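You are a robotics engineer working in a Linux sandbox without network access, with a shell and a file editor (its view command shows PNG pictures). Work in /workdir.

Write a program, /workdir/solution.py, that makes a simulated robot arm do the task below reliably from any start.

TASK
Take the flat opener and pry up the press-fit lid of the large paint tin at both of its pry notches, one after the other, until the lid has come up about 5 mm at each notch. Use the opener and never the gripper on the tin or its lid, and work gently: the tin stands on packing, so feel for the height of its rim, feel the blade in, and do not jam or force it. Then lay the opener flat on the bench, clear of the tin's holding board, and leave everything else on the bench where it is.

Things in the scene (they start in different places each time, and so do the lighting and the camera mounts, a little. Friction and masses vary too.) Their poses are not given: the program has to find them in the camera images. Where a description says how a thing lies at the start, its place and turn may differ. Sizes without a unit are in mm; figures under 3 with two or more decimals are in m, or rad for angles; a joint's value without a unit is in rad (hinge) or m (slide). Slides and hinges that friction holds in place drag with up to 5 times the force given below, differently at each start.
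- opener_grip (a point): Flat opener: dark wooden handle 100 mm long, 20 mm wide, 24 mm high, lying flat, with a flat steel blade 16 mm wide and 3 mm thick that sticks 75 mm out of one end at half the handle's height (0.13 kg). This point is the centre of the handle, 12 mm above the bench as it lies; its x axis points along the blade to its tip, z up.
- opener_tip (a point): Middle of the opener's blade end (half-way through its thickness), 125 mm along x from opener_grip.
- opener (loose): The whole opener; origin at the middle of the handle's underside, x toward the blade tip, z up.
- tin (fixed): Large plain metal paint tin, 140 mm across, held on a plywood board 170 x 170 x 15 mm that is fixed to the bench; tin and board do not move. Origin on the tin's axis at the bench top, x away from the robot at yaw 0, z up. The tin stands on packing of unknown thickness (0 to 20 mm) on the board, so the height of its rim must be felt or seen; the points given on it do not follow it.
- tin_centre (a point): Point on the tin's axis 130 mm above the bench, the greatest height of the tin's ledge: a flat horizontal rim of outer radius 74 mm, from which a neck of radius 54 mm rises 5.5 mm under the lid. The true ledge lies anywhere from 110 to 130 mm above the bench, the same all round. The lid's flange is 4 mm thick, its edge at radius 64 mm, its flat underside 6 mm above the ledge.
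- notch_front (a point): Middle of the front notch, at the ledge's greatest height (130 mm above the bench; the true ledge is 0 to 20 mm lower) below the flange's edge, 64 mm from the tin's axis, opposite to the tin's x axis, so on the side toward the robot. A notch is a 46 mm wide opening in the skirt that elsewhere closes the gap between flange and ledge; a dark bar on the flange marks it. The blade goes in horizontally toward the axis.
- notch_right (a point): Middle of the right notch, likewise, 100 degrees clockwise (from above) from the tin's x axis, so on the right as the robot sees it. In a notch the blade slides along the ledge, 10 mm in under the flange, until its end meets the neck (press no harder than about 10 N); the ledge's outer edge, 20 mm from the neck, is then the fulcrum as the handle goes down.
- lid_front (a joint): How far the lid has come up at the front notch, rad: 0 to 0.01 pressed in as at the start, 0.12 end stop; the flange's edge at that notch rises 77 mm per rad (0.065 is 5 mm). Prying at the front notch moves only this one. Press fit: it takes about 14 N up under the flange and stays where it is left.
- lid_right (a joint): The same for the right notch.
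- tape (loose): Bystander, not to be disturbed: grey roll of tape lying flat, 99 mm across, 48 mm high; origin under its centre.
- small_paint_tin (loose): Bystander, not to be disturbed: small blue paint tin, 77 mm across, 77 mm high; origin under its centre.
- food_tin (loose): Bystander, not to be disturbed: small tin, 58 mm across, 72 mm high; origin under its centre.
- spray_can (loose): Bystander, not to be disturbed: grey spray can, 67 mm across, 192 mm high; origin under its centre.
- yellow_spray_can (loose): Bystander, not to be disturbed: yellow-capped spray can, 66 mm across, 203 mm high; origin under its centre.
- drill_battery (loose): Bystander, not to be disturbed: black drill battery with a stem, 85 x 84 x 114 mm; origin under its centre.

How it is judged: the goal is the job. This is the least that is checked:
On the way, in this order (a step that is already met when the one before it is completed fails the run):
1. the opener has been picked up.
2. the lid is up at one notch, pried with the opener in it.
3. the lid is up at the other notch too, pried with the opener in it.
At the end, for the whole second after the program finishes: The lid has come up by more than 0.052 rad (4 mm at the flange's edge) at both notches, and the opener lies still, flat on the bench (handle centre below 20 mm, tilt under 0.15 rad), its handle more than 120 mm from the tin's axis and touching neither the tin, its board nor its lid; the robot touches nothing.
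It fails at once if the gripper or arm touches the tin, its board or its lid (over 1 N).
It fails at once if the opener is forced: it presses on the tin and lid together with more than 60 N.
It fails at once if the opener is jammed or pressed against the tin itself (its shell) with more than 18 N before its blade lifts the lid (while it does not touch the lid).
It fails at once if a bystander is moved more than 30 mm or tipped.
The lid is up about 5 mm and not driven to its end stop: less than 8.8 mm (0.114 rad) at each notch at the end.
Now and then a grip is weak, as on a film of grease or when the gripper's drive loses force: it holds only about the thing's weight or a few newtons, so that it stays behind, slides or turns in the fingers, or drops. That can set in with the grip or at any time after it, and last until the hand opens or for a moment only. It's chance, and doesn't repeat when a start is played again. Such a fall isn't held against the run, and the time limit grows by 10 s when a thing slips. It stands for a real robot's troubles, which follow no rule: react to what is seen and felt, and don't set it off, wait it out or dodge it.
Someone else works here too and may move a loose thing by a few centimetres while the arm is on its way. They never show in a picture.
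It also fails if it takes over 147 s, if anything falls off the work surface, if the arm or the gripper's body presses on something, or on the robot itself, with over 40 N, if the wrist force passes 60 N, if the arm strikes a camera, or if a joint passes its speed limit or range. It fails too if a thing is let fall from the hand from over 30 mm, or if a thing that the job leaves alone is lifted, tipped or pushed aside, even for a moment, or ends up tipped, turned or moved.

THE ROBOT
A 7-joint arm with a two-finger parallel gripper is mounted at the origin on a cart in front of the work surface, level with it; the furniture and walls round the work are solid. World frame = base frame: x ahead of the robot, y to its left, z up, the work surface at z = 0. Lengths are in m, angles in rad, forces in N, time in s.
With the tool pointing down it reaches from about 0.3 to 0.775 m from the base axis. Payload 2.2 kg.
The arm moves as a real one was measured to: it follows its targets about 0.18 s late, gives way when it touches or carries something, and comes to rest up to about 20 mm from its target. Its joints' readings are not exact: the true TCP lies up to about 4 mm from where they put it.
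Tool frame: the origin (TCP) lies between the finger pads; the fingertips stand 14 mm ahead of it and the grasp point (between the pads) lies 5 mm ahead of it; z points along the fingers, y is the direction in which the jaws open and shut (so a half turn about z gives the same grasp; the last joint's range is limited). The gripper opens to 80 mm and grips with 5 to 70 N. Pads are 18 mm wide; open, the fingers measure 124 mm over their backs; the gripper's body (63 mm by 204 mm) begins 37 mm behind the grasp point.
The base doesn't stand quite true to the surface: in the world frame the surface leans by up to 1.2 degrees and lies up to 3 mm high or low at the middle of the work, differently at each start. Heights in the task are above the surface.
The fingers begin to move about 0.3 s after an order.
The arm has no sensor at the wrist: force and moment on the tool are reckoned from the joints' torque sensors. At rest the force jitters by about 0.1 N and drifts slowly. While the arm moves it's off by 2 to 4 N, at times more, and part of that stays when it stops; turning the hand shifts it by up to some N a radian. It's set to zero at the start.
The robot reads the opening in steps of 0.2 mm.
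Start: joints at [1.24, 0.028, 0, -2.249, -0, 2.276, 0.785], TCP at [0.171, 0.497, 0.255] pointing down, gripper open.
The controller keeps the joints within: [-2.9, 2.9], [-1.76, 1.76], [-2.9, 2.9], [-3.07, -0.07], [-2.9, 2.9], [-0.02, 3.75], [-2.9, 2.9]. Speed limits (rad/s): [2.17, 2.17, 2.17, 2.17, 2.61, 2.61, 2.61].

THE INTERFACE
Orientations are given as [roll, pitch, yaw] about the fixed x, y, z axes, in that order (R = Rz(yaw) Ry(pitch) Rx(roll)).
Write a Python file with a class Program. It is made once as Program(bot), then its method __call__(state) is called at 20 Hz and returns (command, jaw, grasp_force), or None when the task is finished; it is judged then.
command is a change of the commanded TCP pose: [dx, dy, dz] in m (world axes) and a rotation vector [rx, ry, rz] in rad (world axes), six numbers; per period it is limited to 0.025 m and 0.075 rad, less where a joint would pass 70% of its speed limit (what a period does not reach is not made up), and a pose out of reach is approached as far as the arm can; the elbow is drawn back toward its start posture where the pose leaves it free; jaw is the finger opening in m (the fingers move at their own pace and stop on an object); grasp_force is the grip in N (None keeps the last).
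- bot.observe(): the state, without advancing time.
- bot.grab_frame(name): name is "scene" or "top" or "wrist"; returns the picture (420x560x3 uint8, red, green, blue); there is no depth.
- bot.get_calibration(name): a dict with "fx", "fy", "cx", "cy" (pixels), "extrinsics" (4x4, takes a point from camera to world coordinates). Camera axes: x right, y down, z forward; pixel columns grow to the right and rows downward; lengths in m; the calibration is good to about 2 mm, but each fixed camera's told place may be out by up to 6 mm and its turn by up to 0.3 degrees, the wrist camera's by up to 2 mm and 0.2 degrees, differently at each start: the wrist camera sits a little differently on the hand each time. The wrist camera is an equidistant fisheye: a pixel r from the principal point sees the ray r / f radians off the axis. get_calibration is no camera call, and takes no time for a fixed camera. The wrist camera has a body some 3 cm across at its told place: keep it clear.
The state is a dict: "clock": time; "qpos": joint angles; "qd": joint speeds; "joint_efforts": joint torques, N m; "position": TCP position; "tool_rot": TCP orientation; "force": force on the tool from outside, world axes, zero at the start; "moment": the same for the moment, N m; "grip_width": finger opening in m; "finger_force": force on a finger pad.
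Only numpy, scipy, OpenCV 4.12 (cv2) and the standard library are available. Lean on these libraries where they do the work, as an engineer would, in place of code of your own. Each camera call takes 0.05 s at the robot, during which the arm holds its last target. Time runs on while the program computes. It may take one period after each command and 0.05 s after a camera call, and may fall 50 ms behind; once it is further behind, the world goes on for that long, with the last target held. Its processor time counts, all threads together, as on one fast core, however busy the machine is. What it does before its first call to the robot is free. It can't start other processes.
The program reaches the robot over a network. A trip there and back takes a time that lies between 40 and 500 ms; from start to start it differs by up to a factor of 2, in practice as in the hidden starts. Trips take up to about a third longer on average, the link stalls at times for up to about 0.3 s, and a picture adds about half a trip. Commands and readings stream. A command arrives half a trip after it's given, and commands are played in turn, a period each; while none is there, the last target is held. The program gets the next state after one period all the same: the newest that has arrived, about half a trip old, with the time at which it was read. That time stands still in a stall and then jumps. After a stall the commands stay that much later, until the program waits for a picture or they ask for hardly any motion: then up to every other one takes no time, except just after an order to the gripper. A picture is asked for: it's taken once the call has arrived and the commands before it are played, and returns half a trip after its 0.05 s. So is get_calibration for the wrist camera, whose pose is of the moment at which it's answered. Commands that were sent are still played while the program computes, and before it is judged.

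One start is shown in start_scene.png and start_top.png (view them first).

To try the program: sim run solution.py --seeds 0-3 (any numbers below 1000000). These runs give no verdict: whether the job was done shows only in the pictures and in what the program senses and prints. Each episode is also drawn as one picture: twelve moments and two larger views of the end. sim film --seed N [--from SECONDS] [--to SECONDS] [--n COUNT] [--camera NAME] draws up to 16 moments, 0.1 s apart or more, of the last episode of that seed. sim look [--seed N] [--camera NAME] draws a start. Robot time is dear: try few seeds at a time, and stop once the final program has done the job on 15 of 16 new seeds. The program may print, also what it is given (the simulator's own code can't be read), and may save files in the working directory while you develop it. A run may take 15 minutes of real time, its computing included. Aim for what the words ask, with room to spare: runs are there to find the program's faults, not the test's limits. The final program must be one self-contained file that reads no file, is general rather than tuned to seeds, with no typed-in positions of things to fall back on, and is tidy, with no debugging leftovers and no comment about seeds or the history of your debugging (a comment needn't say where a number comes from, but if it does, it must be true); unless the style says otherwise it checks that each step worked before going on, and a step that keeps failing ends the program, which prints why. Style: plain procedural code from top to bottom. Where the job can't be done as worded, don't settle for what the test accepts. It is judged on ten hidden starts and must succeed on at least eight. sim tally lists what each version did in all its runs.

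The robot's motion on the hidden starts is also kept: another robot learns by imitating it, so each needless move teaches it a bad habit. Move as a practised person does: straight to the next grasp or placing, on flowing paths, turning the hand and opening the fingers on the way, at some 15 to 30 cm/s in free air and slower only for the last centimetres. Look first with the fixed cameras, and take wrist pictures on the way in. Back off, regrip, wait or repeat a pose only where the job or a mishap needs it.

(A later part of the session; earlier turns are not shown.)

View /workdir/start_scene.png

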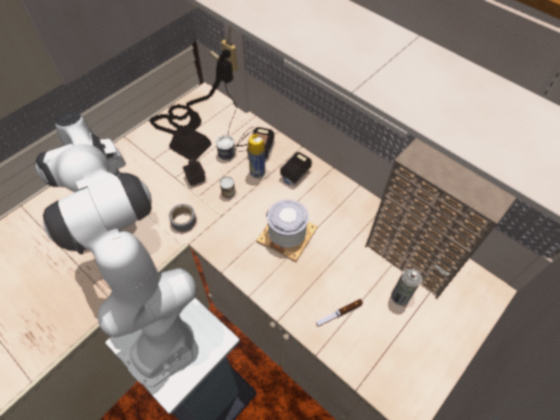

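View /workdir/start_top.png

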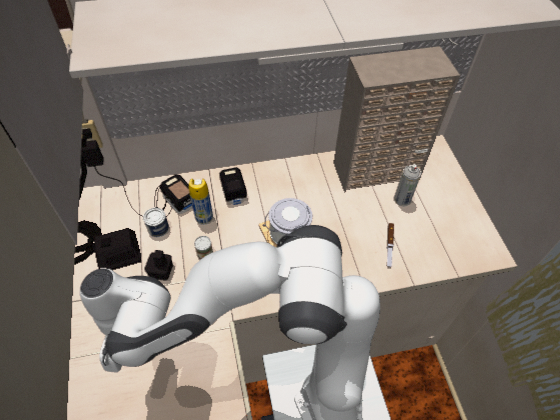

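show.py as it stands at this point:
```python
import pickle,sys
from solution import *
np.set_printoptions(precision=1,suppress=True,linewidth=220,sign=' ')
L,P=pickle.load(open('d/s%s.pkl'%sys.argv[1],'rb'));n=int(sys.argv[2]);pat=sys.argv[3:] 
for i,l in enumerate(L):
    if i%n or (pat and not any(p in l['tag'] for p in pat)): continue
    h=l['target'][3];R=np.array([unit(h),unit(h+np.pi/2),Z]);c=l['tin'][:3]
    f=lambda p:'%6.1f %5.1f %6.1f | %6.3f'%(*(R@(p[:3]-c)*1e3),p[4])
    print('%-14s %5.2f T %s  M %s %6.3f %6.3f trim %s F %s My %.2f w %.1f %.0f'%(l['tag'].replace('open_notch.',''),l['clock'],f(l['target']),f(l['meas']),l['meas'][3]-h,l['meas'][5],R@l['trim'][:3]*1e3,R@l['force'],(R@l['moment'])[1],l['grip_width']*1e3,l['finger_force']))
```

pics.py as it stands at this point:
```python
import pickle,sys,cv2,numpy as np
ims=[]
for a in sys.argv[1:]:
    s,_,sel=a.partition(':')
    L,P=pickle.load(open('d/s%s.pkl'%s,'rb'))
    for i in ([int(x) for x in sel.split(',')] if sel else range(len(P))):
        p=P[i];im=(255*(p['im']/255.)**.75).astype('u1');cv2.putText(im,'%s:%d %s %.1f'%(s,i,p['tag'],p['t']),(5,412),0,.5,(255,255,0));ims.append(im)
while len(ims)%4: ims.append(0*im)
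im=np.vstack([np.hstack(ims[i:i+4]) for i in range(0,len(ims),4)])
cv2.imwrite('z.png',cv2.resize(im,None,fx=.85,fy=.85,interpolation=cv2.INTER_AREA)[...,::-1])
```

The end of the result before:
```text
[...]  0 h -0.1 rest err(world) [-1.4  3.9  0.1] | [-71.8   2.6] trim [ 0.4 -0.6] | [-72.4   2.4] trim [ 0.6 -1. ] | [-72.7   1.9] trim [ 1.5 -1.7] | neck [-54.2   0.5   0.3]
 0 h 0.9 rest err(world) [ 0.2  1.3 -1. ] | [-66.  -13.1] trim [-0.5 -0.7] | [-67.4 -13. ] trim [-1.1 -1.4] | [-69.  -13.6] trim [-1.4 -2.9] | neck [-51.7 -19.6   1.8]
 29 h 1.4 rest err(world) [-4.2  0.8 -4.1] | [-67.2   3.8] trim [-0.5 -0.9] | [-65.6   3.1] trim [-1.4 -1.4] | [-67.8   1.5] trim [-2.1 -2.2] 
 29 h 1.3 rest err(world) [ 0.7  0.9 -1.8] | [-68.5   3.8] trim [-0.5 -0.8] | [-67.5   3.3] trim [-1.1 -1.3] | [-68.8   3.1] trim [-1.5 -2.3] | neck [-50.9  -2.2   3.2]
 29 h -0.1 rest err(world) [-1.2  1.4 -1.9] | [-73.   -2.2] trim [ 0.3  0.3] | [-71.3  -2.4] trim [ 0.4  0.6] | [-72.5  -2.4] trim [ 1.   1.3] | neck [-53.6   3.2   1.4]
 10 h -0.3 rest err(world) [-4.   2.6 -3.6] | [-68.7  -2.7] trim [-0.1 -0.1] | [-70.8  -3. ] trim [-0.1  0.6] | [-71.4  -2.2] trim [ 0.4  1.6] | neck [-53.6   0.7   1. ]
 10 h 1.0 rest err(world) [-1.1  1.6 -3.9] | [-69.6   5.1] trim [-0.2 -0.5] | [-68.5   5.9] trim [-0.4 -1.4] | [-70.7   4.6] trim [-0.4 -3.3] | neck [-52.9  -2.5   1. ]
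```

```bash
cd /workdir && sim tally | tail -3; python3 show.py 10 3 pry withdraw | head -60; python3 show.py 29 4 insert withdraw| head -40; python3 pics.py 10:0,1,2,4 29:0,1,2,3 16:1,2 0:3,4; grep picture last.txt
```

View /workdir/z.png

```text
version 12, dev.py: 4 runs, on seeds 9,16,26,28; peak wrist force 17 N, highest fall 0 mm, largest shift of a thing to be left alone 0 mm
version 13, dev.py: 4 runs, on seeds 0,10,16,29; peak wrist force 21 N, highest fall 0 mm, largest shift of a thing to be left alone 0 mm
The program as it stands hasn't run.
pry            18.10 T  -51.1   0.3   -2.9 | -0.024  M  -53.6   0.7    0.9 | -0.030  0.002  0.001 trim [ 0.3 -0.4 -1. ] F [-3.5  2.1  1.6] My -0.14 w 19.5 69
pry            18.24 T  -52.6   0.6   -0.5 |  0.000  M  -53.6   0.7    0.9 | -0.032  0.002 -0.000 trim [ 0.3 -0.4 -1. ] F [-4.   2.   1.8] My -0.04 w 19.5 69
pry            18.41 T  -53.2   0.7    1.1 |  0.038  M  -53.5   0.7    0.8 | -0.034  0.003 -0.001 trim [ 0.3 -0.4 -1. ] F [-4.7  2.2  2.2] My 0.14 w 19.5 69
pry            18.56 T  -53.6   0.7    2.2 |  0.077  M  -53.5   0.7    0.8 | -0.035  0.003 -0.002 trim [ 0.3 -0.4 -1. ] F [-3.9  1.6  1.9] My -0.06 w 19.5 69
pry            18.66 T  -53.8   0.7    3.1 |  0.116  M  -53.5   0.8    0.8 | -0.034  0.005 -0.004 trim [ 0.3 -0.4 -1. ] F [-4.4  0.9  2.1] My 0.00 w 19.5 69
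pry            18.82 T  -54.0   0.7    4.0 |  0.155  M  -53.5   1.0    1.8 | -0.015  0.004 -0.010 trim [ 0.3 -0.4 -1. ] F [-3.1  0.8  0.5] My 0.12 w 19.5 69
pry            18.99 T  -54.3   0.7    4.8 |  0.194  M  -53.7   1.6    2.3 |  0.028  0.003 -0.012 trim [ 0.3 -0.4 -1. ] F [-3.2  0.5  2.3] My 0.25 w 19.5 69
pry            19.14 T  -54.5   0.7    5.5 |  0.233  M  -53.9   2.0    3.2 |  0.070  0.004 -0.014 trim [ 0.3 -0.4 -1. ] F [-2.3  1.2  1.8] My 0.35 w 19.5 69
pry            19.30 T  -54.7   0.7    6.3 |  0.272  M  -54.2   2.3    4.3 |  0.115  0.006 -0.015 trim [ 0.3 -0.4 -1. ] F [-1.5  2.8  1.6] My 0.45 w 19.5 69
pry            19.43 T  -55.0   0.7    7.0 |  0.311  M  -54.5   1.7    5.3 |  0.150  0.007 -0.015 trim [ 0.3 -0.4 -1. ] F [-0.8  2.2  0. ] My 0.40 w 19.5 69
pry            19.54 T  -55.3   0.7    7.7 |  0.350  M  -54.7   0.4    6.3 |  0.181  0.007 -0.016 trim [ 0.3 -0.4 -1. ] F [ 0.2  1.8 -0.7] My 0.67 w 19.5 69
pry            19.75 T  -55.7   0.7    8.4 |  0.389  M  -55.4  -1.4    7.6 |  0.235  0.009 -0.017 trim [ 0.3 -0.4 -1. ] F [-0.6  2.2 -2.5] My 1.01 w 19.5 69
pry            19.90 T  -56.0   0.7    9.1 |  0.428  M  -55.8  -1.2    7.5 |  0.273  0.006 -0.015 trim [ 0.3 -0.4 -1. ] F [-4.   0.7  1.3] My 1.46 w 19.5 69
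pry            20.02 T  -56.4   0.7    9.8 |  0.467  M  -56.2  -1.2    7.4 |  0.304  0.004 -0.013 trim [ 0.3 -0.4 -1. ] F [-5.9 -0.1  3. ] My 1.65 w 19.5 69
pry            20.20 T  -56.8   0.7   10.4 |  0.503  M  -56.9  -1.4    8.1 |  0.350  0.001 -0.008 trim [ 0.3 -0.4 -1. ] F [-3.3  1.2  3.5] My 1.78 w 19.5 69
pry            20.32 T  -57.1   0.7   10.9 |  0.532  M  -57.6  -1.8    8.9 |  0.381  0.001  0.001 trim [ 0.3 -0.4 -1. ] F [-2.2  3.4  1.6] My 1.58 w 19.5 69
pry            20.48 T  -57.4   0.7   11.3 |  0.556  M  -58.0  -2.0    9.2 |  0.416  0.000  0.006 trim [ 0.3 -0.4 -1. ] F [-2.8  3.   2. ] My 1.84 w 19.5 69
pry            20.65 T  -57.6   0.7   11.6 |  0.576  M  -58.4  -2.4    9.4 |  0.458 -0.002  0.008 trim [ 0.3 -0.4 -1. ] F [-5.6  2.3  2.5] My 2.19 w 19.5 69
pry            20.81 T  -57.8   0.7   11.8 |  0.592  M  -58.4  -2.7    9.2 |  0.491 -0.006  0.006 trim [ 0.3 -0.4 -1. ] F [-8.3  0.6  3.3] My 2.45 w 19.5 69
pry            20.96 T  -58.0   0.7   12.1 |  0.605  M  -58.6  -3.3    9.4 |  0.517 -0.011  0.009 trim [ 0.3 -0.4 -1. ] F [-8.9  1.4  2.3] My 2.56 w 19.5 69
pry            21.07 T  -58.1   0.7   12.2 |  0.615  M  -58.6  -3.5    9.1 |  0.523 -0.013  0.017 trim [ 0.3 -0.4 -1. ] F [-8.4  1.4  4.2] My 2.29 w 19.5 69
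pry            21.19 T  -58.3   0.7   12.4 |  0.624  M  -58.4  -3.4    8.4 |  0.533 -0.013  0.020 trim [ 0.3 -0.4 -1. ] F [-13.8  -2.6   7.1] My 2.74 w 19.5 69
pry            21.38 T  -58.3   0.7   12.5 |  0.631  M  -58.5  -2.0    8.2 |  0.558 -0.028  0.024 trim [ 0.3 -0.4 -1. ] F [-16.8  -3.7   8.4] My 2.48 w 19.5 70
pry            21.53 T  -58.4   0.7   12.6 |  0.637  M  -58.4  -1.3    8.4 |  0.576 -0.042  0.027 trim [ 0.3 -0.4 -1. ] F [-17.7  -3.3   6.9] My 2.69 w 19.5 70
pry.look       21.71 T  -58.4   0.7   12.6 |  0.637  M  -58.3  -0.7    8.6 |  0.593 -0.041  0.023 trim [ 0.3 -0.3 -1. ] F [-18.6  -2.7   7.2] My 3.02 w 19.5 70
pry.look       21.85 T  -58.4   0.7   12.6 |  0.637  M  -58.7  -0.5    9.2 |  0.605 -0.036  0.018 trim [ 0.3 -0.3 -1. ] F [-16.8  -1.9   4.9] My 3.14 w 19.5 70
withdraw.glide 22.51 T  -61.0   0.4   10.9 |  0.612  M  -59.2   0.2   10.2 |  0.635 -0.028  0.005 trim [ 0.2 -0.3 -1. ] F [-15.3   0.4   1.6] My 3.50 w 19.5 70
withdraw.glide 22.71 T  -63.3   0.2    9.1 |  0.552  M  -59.2   0.2   10.2 |  0.635 -0.027  0.005 trim [ 0.2 -0.2 -1. ] F [-15.1   0.4   1.6] My 3.50 w 19.5 70
withdraw.glide 22.85 T  -65.1   0.1    7.8 |  0.495  M  -59.3   0.3   10.2 |  0.635 -0.027  0.005 trim [ 0.2 -0.2 -1. ] F [-14.3   0.4   2.1] My 3.29 w 19.5 70
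withdraw.glide 23.02 T  -66.1   0.1    7.0 |  0.457  M  -59.9   1.0   10.1 |  0.634 -0.011 -0.003 trim [ 0.2 -0.2 -1. ] F [-5.5  0.2  4.3] My 1.51 w 19.5 70
withdraw.glide 23.17 T  -66.9   0.1    6.5 |  0.429  M  -60.8   2.6    7.3 |  0.604  0.017 -0.023 trim [ 0.1 -0.2 -1. ] F [-3.3  1.5 11.5] My -0.06 w 19.5 70
withdraw.glide 23.29 T  -67.6   0.0    6.1 |  0.404  M  -62.4   3.9    4.7 |  0.551  0.022 -0.024 trim [ 0.1 -0.1 -1. ] F [-2.7  0.5  8.9] My -0.37 w 19.5 70
withdraw.glide 23.45 T  -68.3   0.0    5.7 |  0.378  M  -62.2   4.4    6.2 |  0.489  0.017 -0.012 trim [ 0.1 -0.1 -1. ] F [ 0.2  1.1  0.4] My 0.62 w 19.5 70
withdraw.glide 23.62 T  -69.0   0.0    5.4 |  0.352  M  -60.5   2.8    7.0 |  0.454  0.014 -0.009 trim [ 0.1 -0.1 -1. ] F [ 1.7  1.7  0.3] My 0.39 w 19.5 70
withdraw.glide 23.77 T  -69.6   0.0    5.1 |  0.327  M  -61.1   4.1    6.1 |  0.429  0.012 -0.006 trim [ 0.1 -0.1 -1. ] F [ 2.   1.5  0.2] My 0.29 w 19.5 70
withdraw.glide 23.92 T  -70.3   0.0    4.7 |  0.301  M  -62.2   5.4    5.6 |  0.406  0.013 -0.007 trim [ 0.1 -0.1 -1. ] F [ 2.8  1.4 -0.6] My 0.46 w 19.5 70
withdraw.glide 24.05 T  -71.0   0.0    4.5 |  0.275  M  -62.9   5.5    5.1 |  0.385  0.009 -0.006 trim [ 0.1 -0.1 -1. ] F [ 2.3  1.  -0.5] My 0.47 w 19.5 70
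withdraw.glide 24.22 T  -71.8   0.0    4.2 |  0.248  M  -63.5   5.2    4.6 |  0.356  0.002 -0.004 trim [ 0.1 -0.1 -1. ] F [ 3.1  1.6 -1.4] My 0.37 w 19.5 70
withdraw.glide 24.32 T  -72.7   0.0    3.9 |  0.216  M  -64.1   4.9    4.3 |  0.338 -0.000 -0.003 trim [ 0.1 -0.1 -1. ] F [ 3.5  1.4 -1.4] My 0.44 w 19.5 70
withdraw.glide 24.47 T  -73.8   0.0    3.7 |  0.177  M  -65.3   4.3    3.7 |  0.311 -0.002 -0.003 trim [ 0.  -0.1 -1. ] F [ 3.3  2.3 -0.9] My 0.50 w 19.5 70
withdraw.glide 24.64 T  -75.1   0.0    3.4 |  0.133  M  -67.2   3.4    2.9 |  0.280 -0.002 -0.003 trim [ 0. -0. -1.] F [ 2.9  2.5 -0.5] My 0.55 w 19.5 70
withdraw.glide 24.81 T  -75.9   0.0    3.3 |  0.108  M  -69.6   2.2    2.1 |  0.248 -0.003 -0.003 trim [ 0. -0. -1.] F [ 2.6  3.1 -0.3] My 0.53 w 19.5 70
pry            32.61 T  -49.6  -1.1   -2.6 | -0.024  M  -52.9  -2.5    1.0 | -0.030 -0.006 -0.008 trim [-0.4 -0.7 -1. ] F [-4.5  1.1  3.1] My 0.04 w 19.5 70
pry            32.68 T  -51.5  -1.9   -0.3 |  0.000  M  -52.9  -2.5    0.9 | -0.030 -0.006 -0.007 trim [-0.4 -0.7 -1. ] F [-4.8  1.1  3.2] My 0.11 w 19.5 70
pry            32.90 T  -52.4  -2.2    1.2 |  0.038  M  -52.9  -2.5    0.9 | -0.032 -0.007 -0.004 trim [-0.4 -0.7 -1. ] F [-5.7  1.   3.5] My 0.29 w 19.5 70
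pry            33.06 T  -52.8  -2.4    2.3 |  0.077  M  -52.9  -2.4    0.9 | -0.032 -0.008 -0.002 trim [-0.4 -0.7 -1. ] F [-6.3  0.9  3.4] My 0.39 w 19.5 70
pry            33.20 T  -53.1  -2.4    3.2 |  0.116  M  -52.9  -2.5    0.9 | -0.031 -0.009 -0.001 trim [-0.4 -0.7 -1. ] F [-4.3  1.5  3.1] My -0.06 w 19.5 70
pry            33.35 T  -53.3  -2.5    4.0 |  0.155  M  -52.9  -2.5    1.7 | -0.017 -0.008  0.005 trim [-0.4 -0.7 -1. ] F [-3.1  2.2  0.8] My 0.05 w 19.5 70
pry            33.49 T  -53.5  -2.5    4.8 |  0.194  M  -52.9  -1.7    2.3 |  0.016 -0.005  0.010 trim [-0.4 -0.7 -1. ] F [-2.1  2.1  0.8] My 0.04 w 19.5 70
pry            33.64 T  -53.8  -2.5    5.5 |  0.233  M  -52.8  -1.0    3.1 |  0.056 -0.003  0.013 trim [-0.4 -0.7 -1. ] F [-0.4  0.2 -0.1] My 0.12 w 19.5 70
pry            33.79 T  -54.0  -2.5    6.3 |  0.272  M  -52.7   0.2    4.0 |  0.097 -0.001  0.016 trim [-0.4 -0.7 -1. ] F [-0.7  0.3 -0.2] My 0.17 w 19.5 70
pry            33.94 T  -54.3  -2.5    7.0 |  0.311  M  -52.7   1.2    5.4 |  0.139  0.000  0.018 trim [-0.4 -0.7 -1. ] F [-0.3 -1.  -0.6] My 0.32 w 19.5 70
pry            34.05 T  -54.6  -2.5    7.7 |  0.350  M  -52.9   2.3    5.8 |  0.167  0.001  0.019 trim [-0.4 -0.7 -1. ] F [-0.8 -0.7 -0.9] My 0.48 w 19.5 70
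pry            34.25 T  -54.9  -2.5    8.4 |  0.389  M  -52.7   3.1    6.0 |  0.219  0.002  0.019 trim [-0.4 -0.7 -1. ] F [-2.9  0.1  2. ] My 0.92 w 19.5 70
pry            34.40 T  -55.3  -2.5    9.0 |  0.422  M  -52.8   3.2    6.4 |  0.256  0.005  0.018 trim [-0.4 -0.7 -1. ] F [-4.8  1.4  4.1] My 1.22 w 19.5 70
pry            34.50 T  -55.5  -2.5    9.5 |  0.448  M  -52.8   3.2    6.5 |  0.282  0.008  0.018 trim [-0.4 -0.7 -1. ] F [-6.8  1.6  5. ] My 1.15 w 19.5 70
pry            34.72 T  -55.7  -2.5    9.8 |  0.469  M  -53.0   3.4    7.5 |  0.338  0.011  0.016 trim [-0.4 -0.7 -1. ] F [-7.2  1.9  3.7] My 1.35 w 19.5 70
pry            34.83 T  -55.9  -2.5   10.1 |  0.485  M  -53.1   3.4    7.9 |  0.365  0.012  0.013 trim [-0.4 -0.7 -1. ] F [-6.8  1.8  4.4] My 1.61 w 19.5 70
pry            35.02 T  -56.0  -2.5   10.3 |  0.497  M  -53.3   3.5    8.6 |  0.409  0.012  0.010 trim [-0.4 -0.7 -1. ] F [-7.3  2.4  5.2] My 1.82 w 19.5 70
pry            35.16 T  -56.1  -2.5   10.5 |  0.507  M  -53.4   3.6    9.0 |  0.434  0.012  0.007 trim [-0.4 -0.7 -1. ] F [-7.8  2.4  4.6] My 1.81 w 19.5 70
insert.glide   20.85 T  -62.0   5.8   72.2 |  0.388  M  -62.2  10.1   68.1 |  0.399  0.013  0.001 trim [-0.2 -0.3 -2.6] F [-0.5 -0.3 -1.4] My -0.00 w 19.7 69
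insert.glide   21.64 T  -64.6   5.1   66.4 |  0.330  M  -62.0   9.7   68.0 |  0.399  0.021  0.001 trim [-0.2 -0.3 -2.6] F [-0.4 -0.6 -1.7] My 0.03 w 19.7 69
insert.glide   21.87 T  -68.1   4.0   57.7 |  0.245  M  -61.7   9.1   67.9 |  0.399  0.033  0.002 trim [-0.1 -0.2 -2.6] F [-0.4 -0.7 -2. ] My 0.05 w 19.7 69
insert.glide   22.11 T  -71.2   2.8   48.4 |  0.160  M  -62.0   8.2   66.9 |  0.390  0.039  0.003 trim [-0.1 -0.2 -2.6] F [-0.1 -0.6 -1.9] My 0.00 w 19.7 69
insert.glide   22.30 T  -73.5   1.6   38.2 |  0.074  M  -64.6   6.5   60.8 |  0.319  0.036  0.005 trim [-0.1 -0.2 -2.6] F [ 0.6 -1.6 -0.8] My -0.15 w 19.7 69
insert.glide   22.49 T  -73.6   0.4   26.7 | -0.003  M  -66.4   4.7   54.6 |  0.242  0.038 -0.004 trim [-0.1 -0.1 -2.6] F [ 0.8  0.3 -2.1] My -0.17 w 19.7 69
insert.glide   22.63 T  -70.5   0.0   19.1 | -0.030  M  -67.7   4.3   49.2 |  0.191  0.036 -0.013 trim [-0.1 -0.1 -2.6] F [ 0.  -0.8 -1.4] My -0.33 w 19.7 69
insert.feel    22.91 T  -70.0   0.0   13.9 | -0.030  M  -70.3   7.4   36.7 |  0.100  0.022 -0.011 trim [-0.2 -0.3 -2.6] F [-0.7 -1.8 -1.5] My -0.52 w 19.7 69
insert.feel    23.06 T  -70.0   0.0    8.4 | -0.030  M  -70.6   6.8   29.7 |  0.042  0.012 -0.005 trim [-0.3 -0.6 -2.6] F [-1.2 -1.4 -1.5] My -0.61 w 19.7 69
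insert.feel    23.29 T  -70.0   0.0    4.4 | -0.030  M  -65.9   3.3   19.3 | -0.008  0.005 -0.005 trim [-0.6 -0.9 -2.6] F [-2.5 -0.  -2.7] My -0.62 w 19.7 69
insert.feel    23.51 T  -70.0   0.0    2.1 | -0.030  M  -64.9   3.3   12.0 | -0.014  0.005  0.004 trim [-1.2 -1.3 -2.6] F [-2.   0.4 -2.9] My -0.64 w 19.7 69
insert.feel    23.65 T  -70.0   0.0    0.5 | -0.030  M  -67.2   2.8    9.2 | -0.016  0.001  0.009 trim [-1.7 -1.7 -2.6] F [-1.4  0.3 -3.2] My -0.56 w 19.7 69
insert.feel    23.85 T  -70.0   0.0   -1.1 | -0.030  M  -68.4   2.2    5.5 | -0.016 -0.006  0.012 trim [-1.9 -2.  -2.6] F [-2.5  0.2 -3. ] My -0.57 w 19.7 69
insert.feel    24.07 T  -70.0   0.0   -2.7 | -0.030  M  -67.7   1.5    2.4 | -0.015 -0.013  0.011 trim [-2.3 -2.3 -2.6] F [-2.9  0.6 -2.7] My -0.63 w 19.5 70
insert.feel    24.31 T  -70.0   0.0   -4.3 | -0.030  M  -68.8   1.4   -1.0 | -0.022 -0.011  0.009 trim [-2.6 -2.6 -2.6] F [-2.   0.9 -2.3] My -0.68 w 19.5 70
insert.feel    24.48 T  -70.0   0.0   -5.9 | -0.030  M  -69.9   1.1   -2.1 | -0.030 -0.004  0.004 trim [-2.7 -2.9 -2.6] F [-1.8  1.  -1.1] My -0.67 w 19.5 70
insert.feel    24.70 T  -68.5  -0.0   -6.7 | -0.030  M  -70.4   0.3   -2.3 | -0.033  0.000 -0.001 trim [-2.7 -3.  -2.6] F [-1.7  1.3 -0.9] My -0.65 w 19.5 70
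insert.feel    24.89 T  -65.4  -0.0   -6.7 | -0.030  M  -71.0  -0.3   -2.6 | -0.034  0.002 -0.004 trim [-2.7 -2.9 -2.6] F [-1.6  1.3 -0.7] My -0.67 w 19.5 70
insert.feel    25.10 T  -62.1  -0.0   -6.7 | -0.030  M  -72.9   0.1   -5.5 | -0.036  0.002 -0.003 trim [-2.7 -2.9 -2.6] F [-2.  -0.6 -2.9] My -0.62 w 19.5 70
insert.feel    25.28 T  -58.7   0.0   -6.7 | -0.030  M  -71.5   0.7   -8.8 | -0.036  0.001 -0.000 trim [-2.7 -3.  -2.6] F [-3.6 -0.6 -2.9] My -0.50 w 19.5 70
insert.feel    25.47 T  -55.6   0.0   -6.7 | -0.030  M  -70.4   0.2   -9.7 | -0.035  0.000  0.000 trim [-2.7 -3.1 -2.6] F [-5.6 -0.8 -5.2] My -0.06 w 19.5 70
insert.feel    25.70 T  -53.0  -0.0   -6.7 | -0.030  M  -68.0   0.6  -12.2 | -0.036 -0.002  0.004 trim [-2.7 -3.2 -2.6] F [-7.4 -0.3 -3.6] My 0.23 w 19.5 70
withdraw.glide 25.88 T  -56.9  -0.0   -4.2 | -0.030  M  -67.9   0.5  -12.2 | -0.038 -0.003  0.007 trim [-2.5 -3.  -2.6] F [-8.6 -0.1 -3.2] My 0.42 w 19.5 70
withdraw.glide 26.11 T  -72.0  -0.0    2.1 | -0.030  M  -67.8   0.5  -12.2 | -0.039 -0.005  0.010 trim [-2.1 -2.5 -2.6] F [-10.2  -0.4  -2.9] My 0.72 w 19.5 70
insert.glide   28.53 T  -61.5   0.7   73.7 |  0.453  M  -59.5   0.3   73.8 |  0.483 -0.006  0.004 trim [-0.5 -0.6 -2.6] F [ 2.3  0.   1.7] My -0.15 w 19.5 70
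insert.glide   28.68 T  -64.6   0.6   66.4 |  0.371  M  -59.4   0.2   73.8 |  0.483 -0.005  0.004 trim [-0.4 -0.5 -2.6] F [ 2.5  0.   1.5] My -0.13 w 19.5 70
insert.glide   28.93 T  -67.7   0.5   58.5 |  0.286  M  -59.3   0.2   73.8 |  0.483 -0.004  0.004 trim [-0.3 -0.4 -2.6] F [ 2.4  0.1  1.5] My -0.12 w 19.5 70
insert.glide   29.14 T  -70.5   0.3   50.1 |  0.200  M  -59.9   0.7   72.4 |  0.465  0.005  0.003 trim [-0.3 -0.3 -2.6] F [ 1.8  0.5  1.4] My -0.19 w 19.5 70
insert.glide   29.34 T  -72.7   0.2   41.2 |  0.114  M  -63.0   0.6   65.8 |  0.386  0.010 -0.005 trim [-0.2 -0.3 -2.6] F [-0.2 -1.7 -0.7] My -0.22 w 19.5 70
insert.glide   29.53 T  -73.8   0.1   30.8 |  0.029  M  -66.7   3.3   57.9 |  0.311  0.009 -0.002 trim [-0.2 -0.3 -2.6] F [ 0.2 -1.9 -1.8] My -0.23 w 19.5 70
insert.glide   29.72 T  -72.2   0.0   22.0 | -0.023  M  -68.5   4.3   51.2 |  0.241  0.008  0.002 trim [-0.2 -0.2 -2.6] F [ 0.3 -0.2 -3.5] My -0.20 w 19.5 70
insert.feel    29.94 T  -70.0   0.0   16.9 | -0.030  M  -69.9   3.8   41.8 |  0.148  0.007  0.005 trim [-0.2 -0.2 -2.6] F [ 0.1  0.5 -3.1] My -0.41 w 19.5 70
insert.feel    30.16 T  -70.0   0.0   11.0 | -0.030  M  -71.0   4.2   30.8 |  0.057  0.004  0.006 trim [-0.3 -0.4 -2.6] F [-0.8 -0.2 -1.6] My -0.70 w 19.5 70
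insert.feel    30.33 T  -70.0   0.0    6.6 | -0.030  M  -69.4   4.0   22.3 |  0.007  0.003  0.005 trim [-0.5 -0.7 -2.6] F [-3.5 -1.4 -0.5] My -0.92 w 19.5 70
insert.feel    30.56 T  -70.0   0.0    3.7 | -0.030  M  -66.5   3.2   14.6 | -0.012  0.002  0.003 trim [-0.8 -1.  -2.6] F [-3.4 -0.7 -0.9] My -0.96 w 19.5 70
insert.feel    30.71 T  -70.0   0.0    1.8 | -0.030  M  -67.6   3.3   10.8 | -0.019  0.000  0.004 trim [-1.1 -1.4 -2.6] F [-3.5 -0.5 -1.1] My -0.91 w 19.5 70
insert.feel    30.93 T  -70.0   0.0    0.2 | -0.030  M  -68.6   3.5    5.7 | -0.025 -0.001  0.006 trim [-1.4 -1.9 -2.6] F [-3.5 -0.3 -1.3] My -0.91 w 19.5 70
insert.feel    31.11 T  -70.0   0.0   -1.4 | -0.030  M  -68.8   2.9    3.4 | -0.026 -0.001  0.005 trim [-1.6 -2.5 -2.6] F [-3.6  0.5  1. ] My -0.84 w 19.5 70
insert.feel    31.34 T  -70.0   0.0   -3.0 | -0.030  M  -68.9   1.9    3.4 | -0.026  0.000  0.001 trim [-1.8 -2.9 -2.6] F [-3.4  1.4  0.6] My -0.82 w 19.5 70
insert.feel    31.56 T  -67.9   0.0   -3.2 | -0.030  M  -69.1   1.2    3.2 | -0.026  0.001 -0.001 trim [-1.8 -3.1 -2.6] F [-3.4  1.6  1.5] My -0.84 w 19.5 70
seed 0 drawn, picture: /workdir/pics/film_62_0.png
seed 10 drawn, picture: /workdir/pics/film_62_10.png
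seed 16 drawn, picture: /workdir/pics/film_62_16.png
seed 29 drawn, picture: /workdir/pics/film_62_29.png
```

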